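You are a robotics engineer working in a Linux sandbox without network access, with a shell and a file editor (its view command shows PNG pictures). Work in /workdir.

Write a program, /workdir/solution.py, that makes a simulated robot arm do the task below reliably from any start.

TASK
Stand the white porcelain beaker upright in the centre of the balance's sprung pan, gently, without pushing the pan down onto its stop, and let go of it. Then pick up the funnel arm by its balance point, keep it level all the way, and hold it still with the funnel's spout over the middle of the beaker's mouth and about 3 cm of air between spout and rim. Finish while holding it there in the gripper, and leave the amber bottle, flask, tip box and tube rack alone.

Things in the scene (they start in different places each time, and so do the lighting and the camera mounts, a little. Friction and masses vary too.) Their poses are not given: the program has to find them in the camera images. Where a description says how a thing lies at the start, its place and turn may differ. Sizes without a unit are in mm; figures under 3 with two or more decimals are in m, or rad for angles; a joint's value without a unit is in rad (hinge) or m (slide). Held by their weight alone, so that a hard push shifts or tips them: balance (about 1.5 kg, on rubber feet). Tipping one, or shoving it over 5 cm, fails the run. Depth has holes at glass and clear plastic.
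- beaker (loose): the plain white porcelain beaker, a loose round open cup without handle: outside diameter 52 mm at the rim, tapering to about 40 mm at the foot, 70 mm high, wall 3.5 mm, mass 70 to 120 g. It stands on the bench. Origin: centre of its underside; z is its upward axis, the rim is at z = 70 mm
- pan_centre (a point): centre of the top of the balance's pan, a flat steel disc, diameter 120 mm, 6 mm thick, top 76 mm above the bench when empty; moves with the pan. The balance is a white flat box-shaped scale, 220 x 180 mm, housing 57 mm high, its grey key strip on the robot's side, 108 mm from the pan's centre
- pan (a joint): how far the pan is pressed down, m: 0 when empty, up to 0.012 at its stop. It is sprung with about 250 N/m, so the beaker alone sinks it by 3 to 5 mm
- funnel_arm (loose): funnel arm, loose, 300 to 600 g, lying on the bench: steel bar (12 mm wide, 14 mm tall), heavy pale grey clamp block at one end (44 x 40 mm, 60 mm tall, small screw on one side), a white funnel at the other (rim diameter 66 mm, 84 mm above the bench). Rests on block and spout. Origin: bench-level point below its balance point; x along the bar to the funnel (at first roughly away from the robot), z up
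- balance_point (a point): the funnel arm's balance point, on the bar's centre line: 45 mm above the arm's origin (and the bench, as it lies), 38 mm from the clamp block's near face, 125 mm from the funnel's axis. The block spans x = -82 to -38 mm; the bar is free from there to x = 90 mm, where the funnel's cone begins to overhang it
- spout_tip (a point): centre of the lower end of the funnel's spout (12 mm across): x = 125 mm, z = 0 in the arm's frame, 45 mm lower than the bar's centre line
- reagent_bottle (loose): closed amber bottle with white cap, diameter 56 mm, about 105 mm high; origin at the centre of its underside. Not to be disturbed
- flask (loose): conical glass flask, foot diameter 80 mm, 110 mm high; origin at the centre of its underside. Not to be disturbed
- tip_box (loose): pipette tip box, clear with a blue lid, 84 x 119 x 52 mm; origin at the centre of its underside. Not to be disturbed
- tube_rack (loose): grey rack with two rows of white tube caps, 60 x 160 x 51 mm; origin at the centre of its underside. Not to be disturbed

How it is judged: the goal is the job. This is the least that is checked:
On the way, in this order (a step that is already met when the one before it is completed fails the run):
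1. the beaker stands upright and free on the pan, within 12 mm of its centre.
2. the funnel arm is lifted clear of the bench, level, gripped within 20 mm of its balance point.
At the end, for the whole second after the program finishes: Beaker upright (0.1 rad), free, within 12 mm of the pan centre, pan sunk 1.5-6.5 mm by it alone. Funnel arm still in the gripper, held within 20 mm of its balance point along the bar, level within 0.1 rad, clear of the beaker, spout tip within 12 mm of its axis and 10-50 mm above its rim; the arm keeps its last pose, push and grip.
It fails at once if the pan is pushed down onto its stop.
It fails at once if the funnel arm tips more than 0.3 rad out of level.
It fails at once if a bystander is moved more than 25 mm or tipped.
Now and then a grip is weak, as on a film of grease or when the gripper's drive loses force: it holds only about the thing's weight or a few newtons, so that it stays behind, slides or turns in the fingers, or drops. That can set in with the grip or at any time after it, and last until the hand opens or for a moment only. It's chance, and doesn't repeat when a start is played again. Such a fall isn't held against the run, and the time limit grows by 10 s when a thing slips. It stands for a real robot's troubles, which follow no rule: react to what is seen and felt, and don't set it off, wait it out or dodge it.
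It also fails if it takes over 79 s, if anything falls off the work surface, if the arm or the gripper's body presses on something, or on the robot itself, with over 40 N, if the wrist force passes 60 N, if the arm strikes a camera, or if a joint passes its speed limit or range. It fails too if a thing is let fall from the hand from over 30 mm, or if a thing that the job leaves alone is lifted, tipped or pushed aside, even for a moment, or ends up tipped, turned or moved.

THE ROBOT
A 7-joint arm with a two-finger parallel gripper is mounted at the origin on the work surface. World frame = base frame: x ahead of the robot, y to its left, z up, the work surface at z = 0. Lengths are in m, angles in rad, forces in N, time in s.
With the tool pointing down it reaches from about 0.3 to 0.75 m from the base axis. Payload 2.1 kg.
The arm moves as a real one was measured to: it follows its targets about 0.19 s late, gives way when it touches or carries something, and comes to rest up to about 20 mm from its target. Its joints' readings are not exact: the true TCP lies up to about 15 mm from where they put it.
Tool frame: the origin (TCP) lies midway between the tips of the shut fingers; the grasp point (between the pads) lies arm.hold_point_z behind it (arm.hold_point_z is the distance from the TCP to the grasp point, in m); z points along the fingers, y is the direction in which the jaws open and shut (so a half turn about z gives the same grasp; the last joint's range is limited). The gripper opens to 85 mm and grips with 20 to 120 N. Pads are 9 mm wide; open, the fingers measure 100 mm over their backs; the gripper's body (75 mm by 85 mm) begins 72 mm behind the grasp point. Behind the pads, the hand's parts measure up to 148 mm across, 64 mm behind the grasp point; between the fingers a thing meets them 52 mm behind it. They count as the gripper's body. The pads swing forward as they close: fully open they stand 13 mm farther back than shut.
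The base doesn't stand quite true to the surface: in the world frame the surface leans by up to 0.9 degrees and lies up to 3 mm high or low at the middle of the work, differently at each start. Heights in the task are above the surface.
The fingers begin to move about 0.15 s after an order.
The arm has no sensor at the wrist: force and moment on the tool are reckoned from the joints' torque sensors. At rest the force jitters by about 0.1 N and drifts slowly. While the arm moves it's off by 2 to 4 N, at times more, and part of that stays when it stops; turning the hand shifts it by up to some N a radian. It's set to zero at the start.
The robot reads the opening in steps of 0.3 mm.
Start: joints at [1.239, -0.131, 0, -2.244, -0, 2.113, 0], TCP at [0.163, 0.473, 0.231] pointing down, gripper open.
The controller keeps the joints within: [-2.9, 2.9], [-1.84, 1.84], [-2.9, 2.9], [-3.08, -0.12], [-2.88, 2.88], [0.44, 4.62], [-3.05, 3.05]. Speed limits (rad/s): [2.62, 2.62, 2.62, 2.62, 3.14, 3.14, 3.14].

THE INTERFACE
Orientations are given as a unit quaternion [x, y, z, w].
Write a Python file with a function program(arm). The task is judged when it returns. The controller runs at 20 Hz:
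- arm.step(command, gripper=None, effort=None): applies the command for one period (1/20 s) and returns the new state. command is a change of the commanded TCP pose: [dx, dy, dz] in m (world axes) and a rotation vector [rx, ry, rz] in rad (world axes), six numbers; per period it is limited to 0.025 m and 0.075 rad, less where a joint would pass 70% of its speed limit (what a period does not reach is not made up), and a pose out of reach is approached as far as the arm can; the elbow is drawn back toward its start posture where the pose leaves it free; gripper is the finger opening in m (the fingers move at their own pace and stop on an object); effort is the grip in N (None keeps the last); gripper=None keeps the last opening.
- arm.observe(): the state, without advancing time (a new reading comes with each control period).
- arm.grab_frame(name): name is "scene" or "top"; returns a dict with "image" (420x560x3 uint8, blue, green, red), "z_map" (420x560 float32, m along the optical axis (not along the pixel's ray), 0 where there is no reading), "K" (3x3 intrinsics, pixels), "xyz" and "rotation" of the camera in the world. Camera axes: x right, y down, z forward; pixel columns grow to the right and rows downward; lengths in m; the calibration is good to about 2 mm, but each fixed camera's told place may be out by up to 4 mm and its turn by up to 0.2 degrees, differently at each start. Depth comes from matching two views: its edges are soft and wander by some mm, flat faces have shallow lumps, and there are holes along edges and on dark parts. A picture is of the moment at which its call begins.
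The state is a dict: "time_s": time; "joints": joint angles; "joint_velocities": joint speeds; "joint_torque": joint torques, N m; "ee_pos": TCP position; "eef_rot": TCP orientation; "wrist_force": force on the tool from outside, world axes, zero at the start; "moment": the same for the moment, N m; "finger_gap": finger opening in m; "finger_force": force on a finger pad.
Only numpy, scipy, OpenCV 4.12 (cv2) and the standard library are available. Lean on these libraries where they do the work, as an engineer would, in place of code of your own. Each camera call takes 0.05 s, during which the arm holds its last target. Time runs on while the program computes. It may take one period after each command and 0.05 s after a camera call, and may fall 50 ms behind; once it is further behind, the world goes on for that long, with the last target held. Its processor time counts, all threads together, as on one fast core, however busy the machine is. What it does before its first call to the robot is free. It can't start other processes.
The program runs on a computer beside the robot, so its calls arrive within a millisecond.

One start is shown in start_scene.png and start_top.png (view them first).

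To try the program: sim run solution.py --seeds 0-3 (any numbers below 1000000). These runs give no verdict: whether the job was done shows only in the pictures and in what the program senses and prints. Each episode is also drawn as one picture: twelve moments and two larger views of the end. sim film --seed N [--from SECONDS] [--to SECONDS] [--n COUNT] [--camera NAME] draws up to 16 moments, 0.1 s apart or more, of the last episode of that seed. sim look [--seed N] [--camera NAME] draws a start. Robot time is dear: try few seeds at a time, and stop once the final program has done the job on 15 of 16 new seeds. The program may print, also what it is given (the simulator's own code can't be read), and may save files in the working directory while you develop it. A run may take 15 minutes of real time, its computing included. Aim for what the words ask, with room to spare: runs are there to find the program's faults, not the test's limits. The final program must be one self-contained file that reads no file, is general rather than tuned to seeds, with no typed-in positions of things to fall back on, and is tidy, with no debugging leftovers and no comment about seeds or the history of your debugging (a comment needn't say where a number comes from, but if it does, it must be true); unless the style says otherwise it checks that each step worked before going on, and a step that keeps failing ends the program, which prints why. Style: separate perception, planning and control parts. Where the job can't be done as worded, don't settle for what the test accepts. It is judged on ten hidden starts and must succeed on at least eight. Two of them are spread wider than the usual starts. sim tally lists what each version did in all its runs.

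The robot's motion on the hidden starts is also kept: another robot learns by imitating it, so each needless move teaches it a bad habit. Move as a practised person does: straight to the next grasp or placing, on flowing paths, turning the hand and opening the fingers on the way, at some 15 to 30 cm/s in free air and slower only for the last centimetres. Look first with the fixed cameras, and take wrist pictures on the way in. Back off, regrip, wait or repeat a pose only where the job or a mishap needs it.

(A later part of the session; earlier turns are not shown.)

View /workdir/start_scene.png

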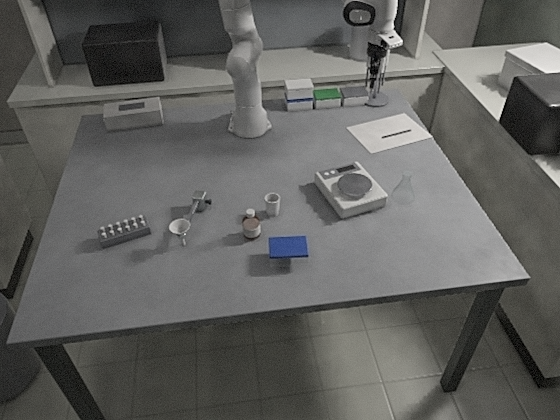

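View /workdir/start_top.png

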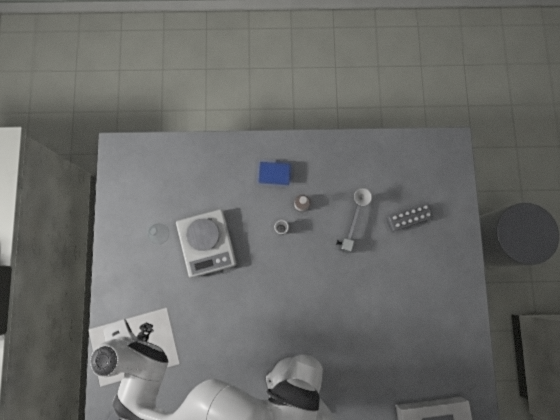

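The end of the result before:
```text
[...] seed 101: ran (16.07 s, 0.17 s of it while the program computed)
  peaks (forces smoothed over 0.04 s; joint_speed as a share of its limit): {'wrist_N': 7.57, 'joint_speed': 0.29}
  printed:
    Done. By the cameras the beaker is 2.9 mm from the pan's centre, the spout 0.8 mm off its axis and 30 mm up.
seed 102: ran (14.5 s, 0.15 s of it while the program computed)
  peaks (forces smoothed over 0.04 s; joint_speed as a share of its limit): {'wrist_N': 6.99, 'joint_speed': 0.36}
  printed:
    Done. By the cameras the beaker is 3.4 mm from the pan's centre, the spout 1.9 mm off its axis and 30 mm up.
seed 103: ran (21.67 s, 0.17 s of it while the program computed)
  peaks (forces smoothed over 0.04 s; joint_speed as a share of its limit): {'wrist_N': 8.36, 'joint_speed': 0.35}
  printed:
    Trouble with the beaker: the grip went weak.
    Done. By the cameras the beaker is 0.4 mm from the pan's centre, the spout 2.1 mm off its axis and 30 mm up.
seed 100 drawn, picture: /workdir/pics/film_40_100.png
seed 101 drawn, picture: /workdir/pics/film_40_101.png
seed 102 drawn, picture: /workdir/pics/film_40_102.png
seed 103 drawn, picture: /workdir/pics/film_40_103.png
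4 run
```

```bash
cd /workdir; sim run solution.py --seeds 104-109 | grep -v drawn; sim run solution.py --seeds 110-115 | grep -v drawn; sim tally | tail -8; python3 - <<'E'
import cv2,glob,numpy as np
T=[]
for s in range(100,116):
    im=cv2.imread(glob.glob(f'pics/film_*_{s}.png')[0]);c=cv2.resize(im[760:980,690:1050],None,fx=1.35,fy=1.35,interpolation=cv2.INTER_CUBIC);cv2.putText(c,str(s),(5,20),0,.7,(0,255,255),2);T.append(c)
cv2.imwrite('v.png',np.vstack([np.hstack(T[i:i+4]) for i in range(0,16,4)]))
E
```

View /workdir/v.png

```text
seed 104: ran (17.14 s, 0.14 s of it while the program computed)
  peaks (forces smoothed over 0.04 s; joint_speed as a share of its limit): {'wrist_N': 9.08, 'joint_speed': 0.29}
  printed:
    Done. By the cameras the beaker is 1.7 mm from the pan's centre, the spout 1.0 mm off its axis and 28 mm up.
seed 105: ran (18.02 s, 0.17 s of it while the program computed)
  peaks (forces smoothed over 0.04 s; joint_speed as a share of its limit): {'wrist_N': 6.62, 'joint_speed': 0.3}
  printed:
    Done. By the cameras the beaker is 1.9 mm from the pan's centre, the spout 2.3 mm off its axis and 30 mm up.
seed 106: ran (16.42 s, 0.17 s of it while the program computed)
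  peaks (forces smoothed over 0.04 s; joint_speed as a share of its limit): {'wrist_N': 7.24, 'joint_speed': 0.31}
  printed:
    Done. By the cameras the beaker is 3.5 mm from the pan's centre, the spout 1.6 mm off its axis and 28 mm up.
seed 107: ran (16.57 s, 0.17 s of it while the program computed)
  peaks (forces smoothed over 0.04 s; joint_speed as a share of its limit): {'wrist_N': 7.44, 'joint_speed': 0.28}
  printed:
    Done. By the cameras the beaker is 1.3 mm from the pan's centre, the spout 1.1 mm off its axis and 30 mm up.
seed 108: ran (18.2 s, 0.15 s of it while the program computed)
  peaks (forces smoothed over 0.04 s; joint_speed as a share of its limit): {'wrist_N': 7.28, 'joint_speed': 0.32}
  printed:
    Done. By the cameras the beaker is 1.9 mm from the pan's centre, the spout 0.3 mm off its axis and 30 mm up.
seed 109: ran (17.44 s, 0.14 s of it while the program computed)
  peaks (forces smoothed over 0.04 s; joint_speed as a share of its limit): {'wrist_N': 8.17, 'joint_speed': 0.42}
  printed:
    Trouble with the beaker: the grip went weak.
    Done. By the cameras the beaker is 1.8 mm from the pan's centre, the spout 2.1 mm off its axis and 29 mm up.
6 run
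seed 110: ran (16.16 s, 0.16 s of it while the program computed)
  peaks (forces smoothed over 0.04 s; joint_speed as a share of its limit): {'wrist_N': 7.67, 'joint_speed': 0.31}
  printed:
    Done. By the cameras the beaker is 2.3 mm from the pan's centre, the spout 0.7 mm off its axis and 30 mm up.
seed 111: ran (16.26 s, 0.16 s of it while the program computed)
  peaks (forces smoothed over 0.04 s; joint_speed as a share of its limit): {'wrist_N': 9.44, 'joint_speed': 0.34}
  printed:
    Done. By the cameras the beaker is 1.3 mm from the pan's centre, the spout 2.1 mm off its axis and 31 mm up.
seed 112: ran (15.51 s, 0.16 s of it while the program computed)
  peaks (forces smoothed over 0.04 s; joint_speed as a share of its limit): {'wrist_N': 7.54, 'joint_speed': 0.27}
  printed:
    Done. By the cameras the beaker is 1.7 mm from the pan's centre, the spout 0.8 mm off its axis and 30 mm up.
seed 113: ran (14.86 s, 0.16 s of it while the program computed)
  peaks (forces smoothed over 0.04 s; joint_speed as a share of its limit): {'wrist_N': 7.72, 'joint_speed': 0.3}
  printed:
    Done. By the cameras the beaker is 4.1 mm from the pan's centre, the spout 1.0 mm off its axis and 31 mm up.
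seed 114: ran (16.13 s, 0.13 s of it while the program computed)
  peaks (forces smoothed over 0.04 s; joint_speed as a share of its limit): {'wrist_N': 8.42, 'joint_speed': 0.42}
  printed:
    Done. By the cameras the beaker is 1.4 mm from the pan's centre, the spout 1.0 mm off its axis and 30 mm up.
seed 115: ran (16.82 s, 0.12 s of it while the program computed)
  peaks (forces smoothed over 0.04 s; joint_speed as a share of its limit): {'wrist_N': 7.71, 'joint_speed': 0.32}
  printed:
    Done. By the cameras the beaker is 2.6 mm from the pan's centre, the spout 1.4 mm off its axis and 30 mm up.
6 run
version 3, dev.py: 2 runs, on seeds 0-1; peak wrist force 7 N, highest fall 0 mm, largest shift of a thing to be left alone 0 mm
version 4, dev.py: 4 runs, on seeds 2-5; peak wrist force 7 N, highest fall 0 mm, largest shift of a thing to be left alone 0 mm
version 5, dev.py: 4 runs, on seeds 6-9; peak wrist force 8 N, highest fall 0 mm, largest shift of a thing to be left alone 0 mm
version 6, dev.py: 6 runs, on seeds 10-15; peak wrist force 16 N, highest fall 0 mm, largest shift of a thing to be left alone 0 mm
version 7, dev.py: 2 runs, on seeds 16-17; peak wrist force 9 N, highest fall 75 mm, largest shift of a thing to be left alone 0 mm
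version 8, dev.py: 2 runs, on seeds 18-19; peak wrist force 8 N, highest fall 126 mm, largest shift of a thing to be left alone 0 mm
version 9, dev.py: 2 runs, on seeds 16-17; peak wrist force 9 N, highest fall 79 mm, largest shift of a thing to be left alone 0 mm
version 10, solution.py as it stands: 16 runs, on seeds 100-115; peak wrist force 9 N, highest fall 0 mm, largest shift of a thing to be left alone 0 mm
```

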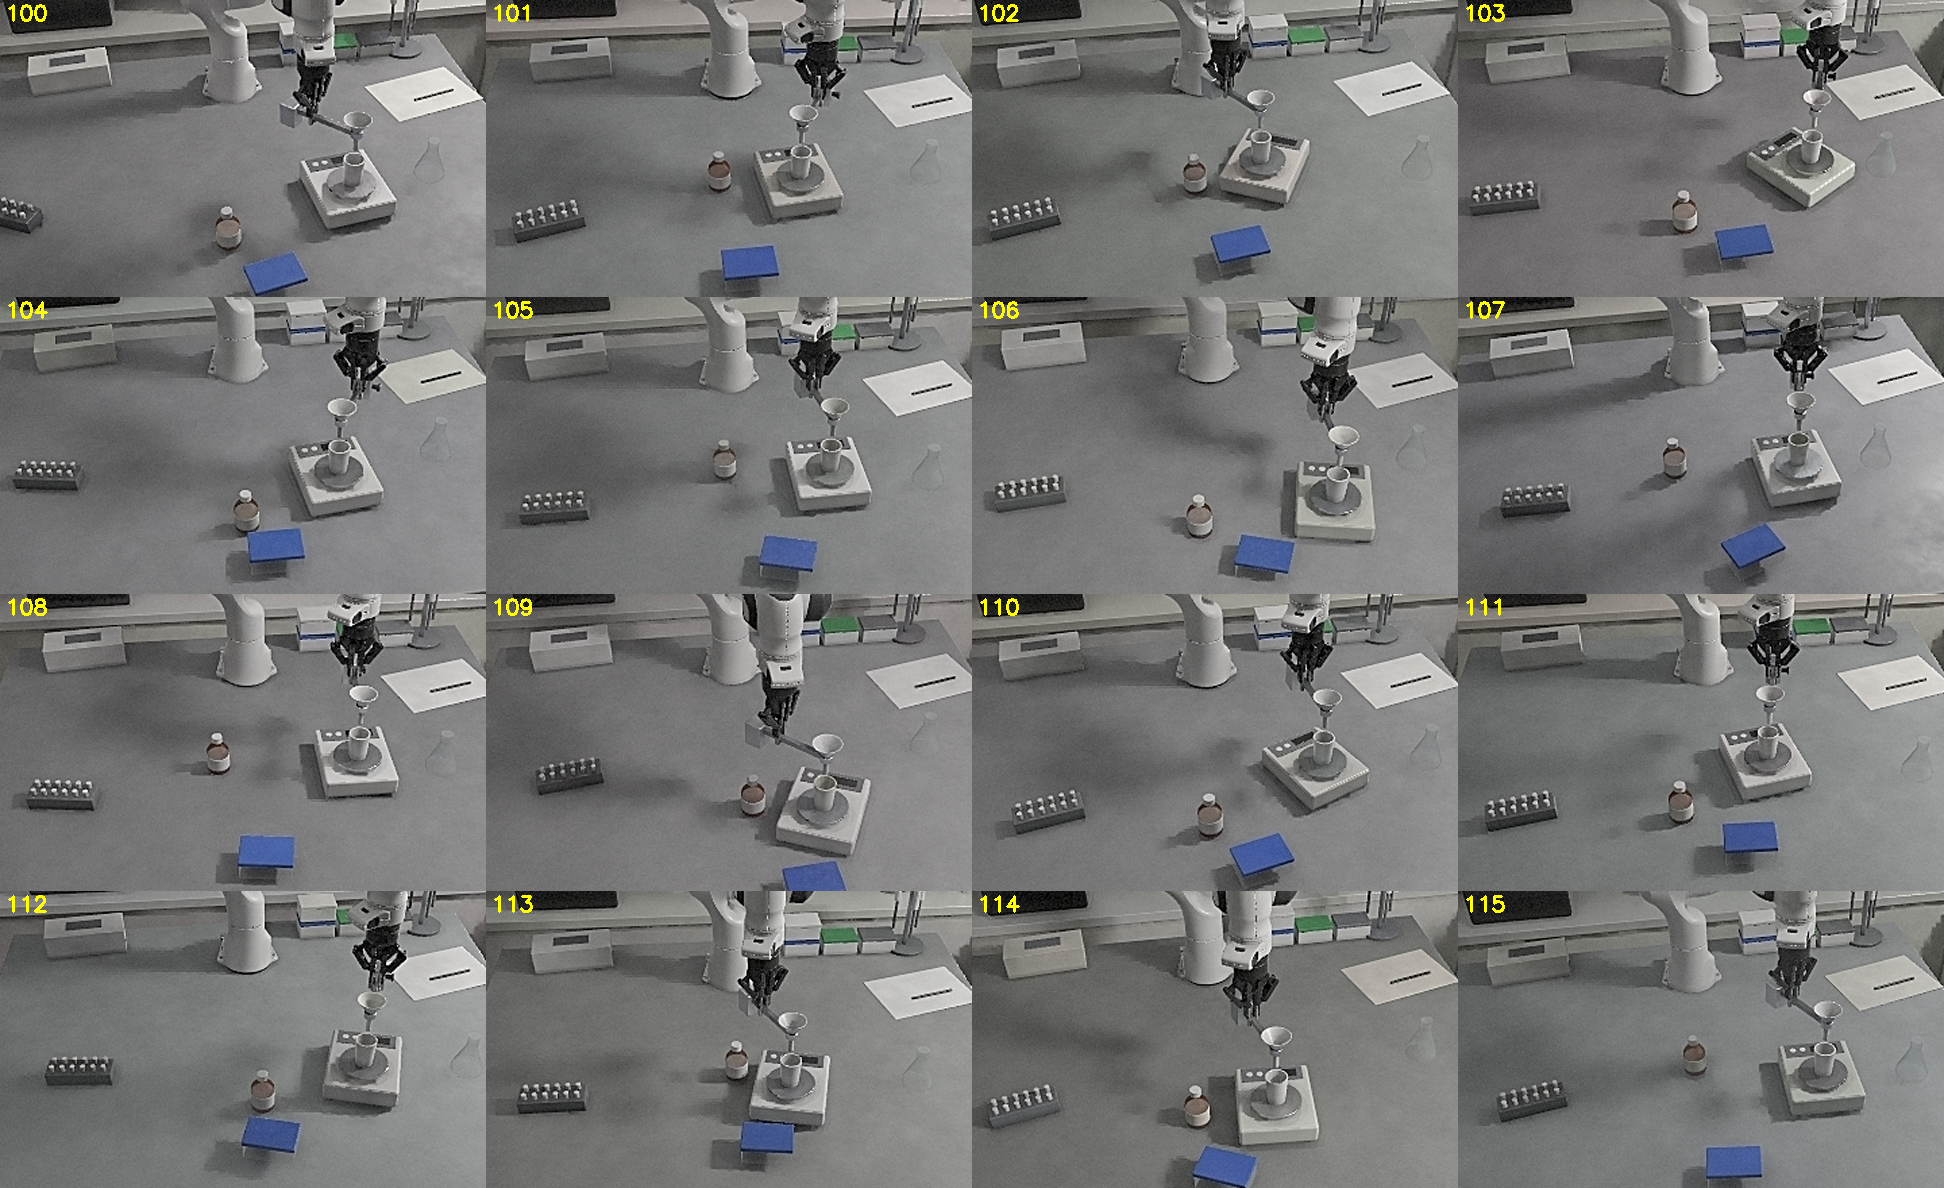

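```bash
cd /workdir; rm -rf data d2 runs old __pycache__ a[1-4].py cal.py cap.py dev.py ev*.py ex1.py hook.py id*.py inj.py kin.py m.py m_*.png p0.py perc.py rest.py show.py t[1-3].py v.py v*.png g[01].png; ls; sim tally | tail -1
```

```text
pics
solution.py
start_scene.png
start_top.png
version 10, solution.py as it stands: 16 runs, on seeds 100-115; peak wrist force 9 N, highest fall 0 mm, largest shift of a thing to be left alone 0 mm
```

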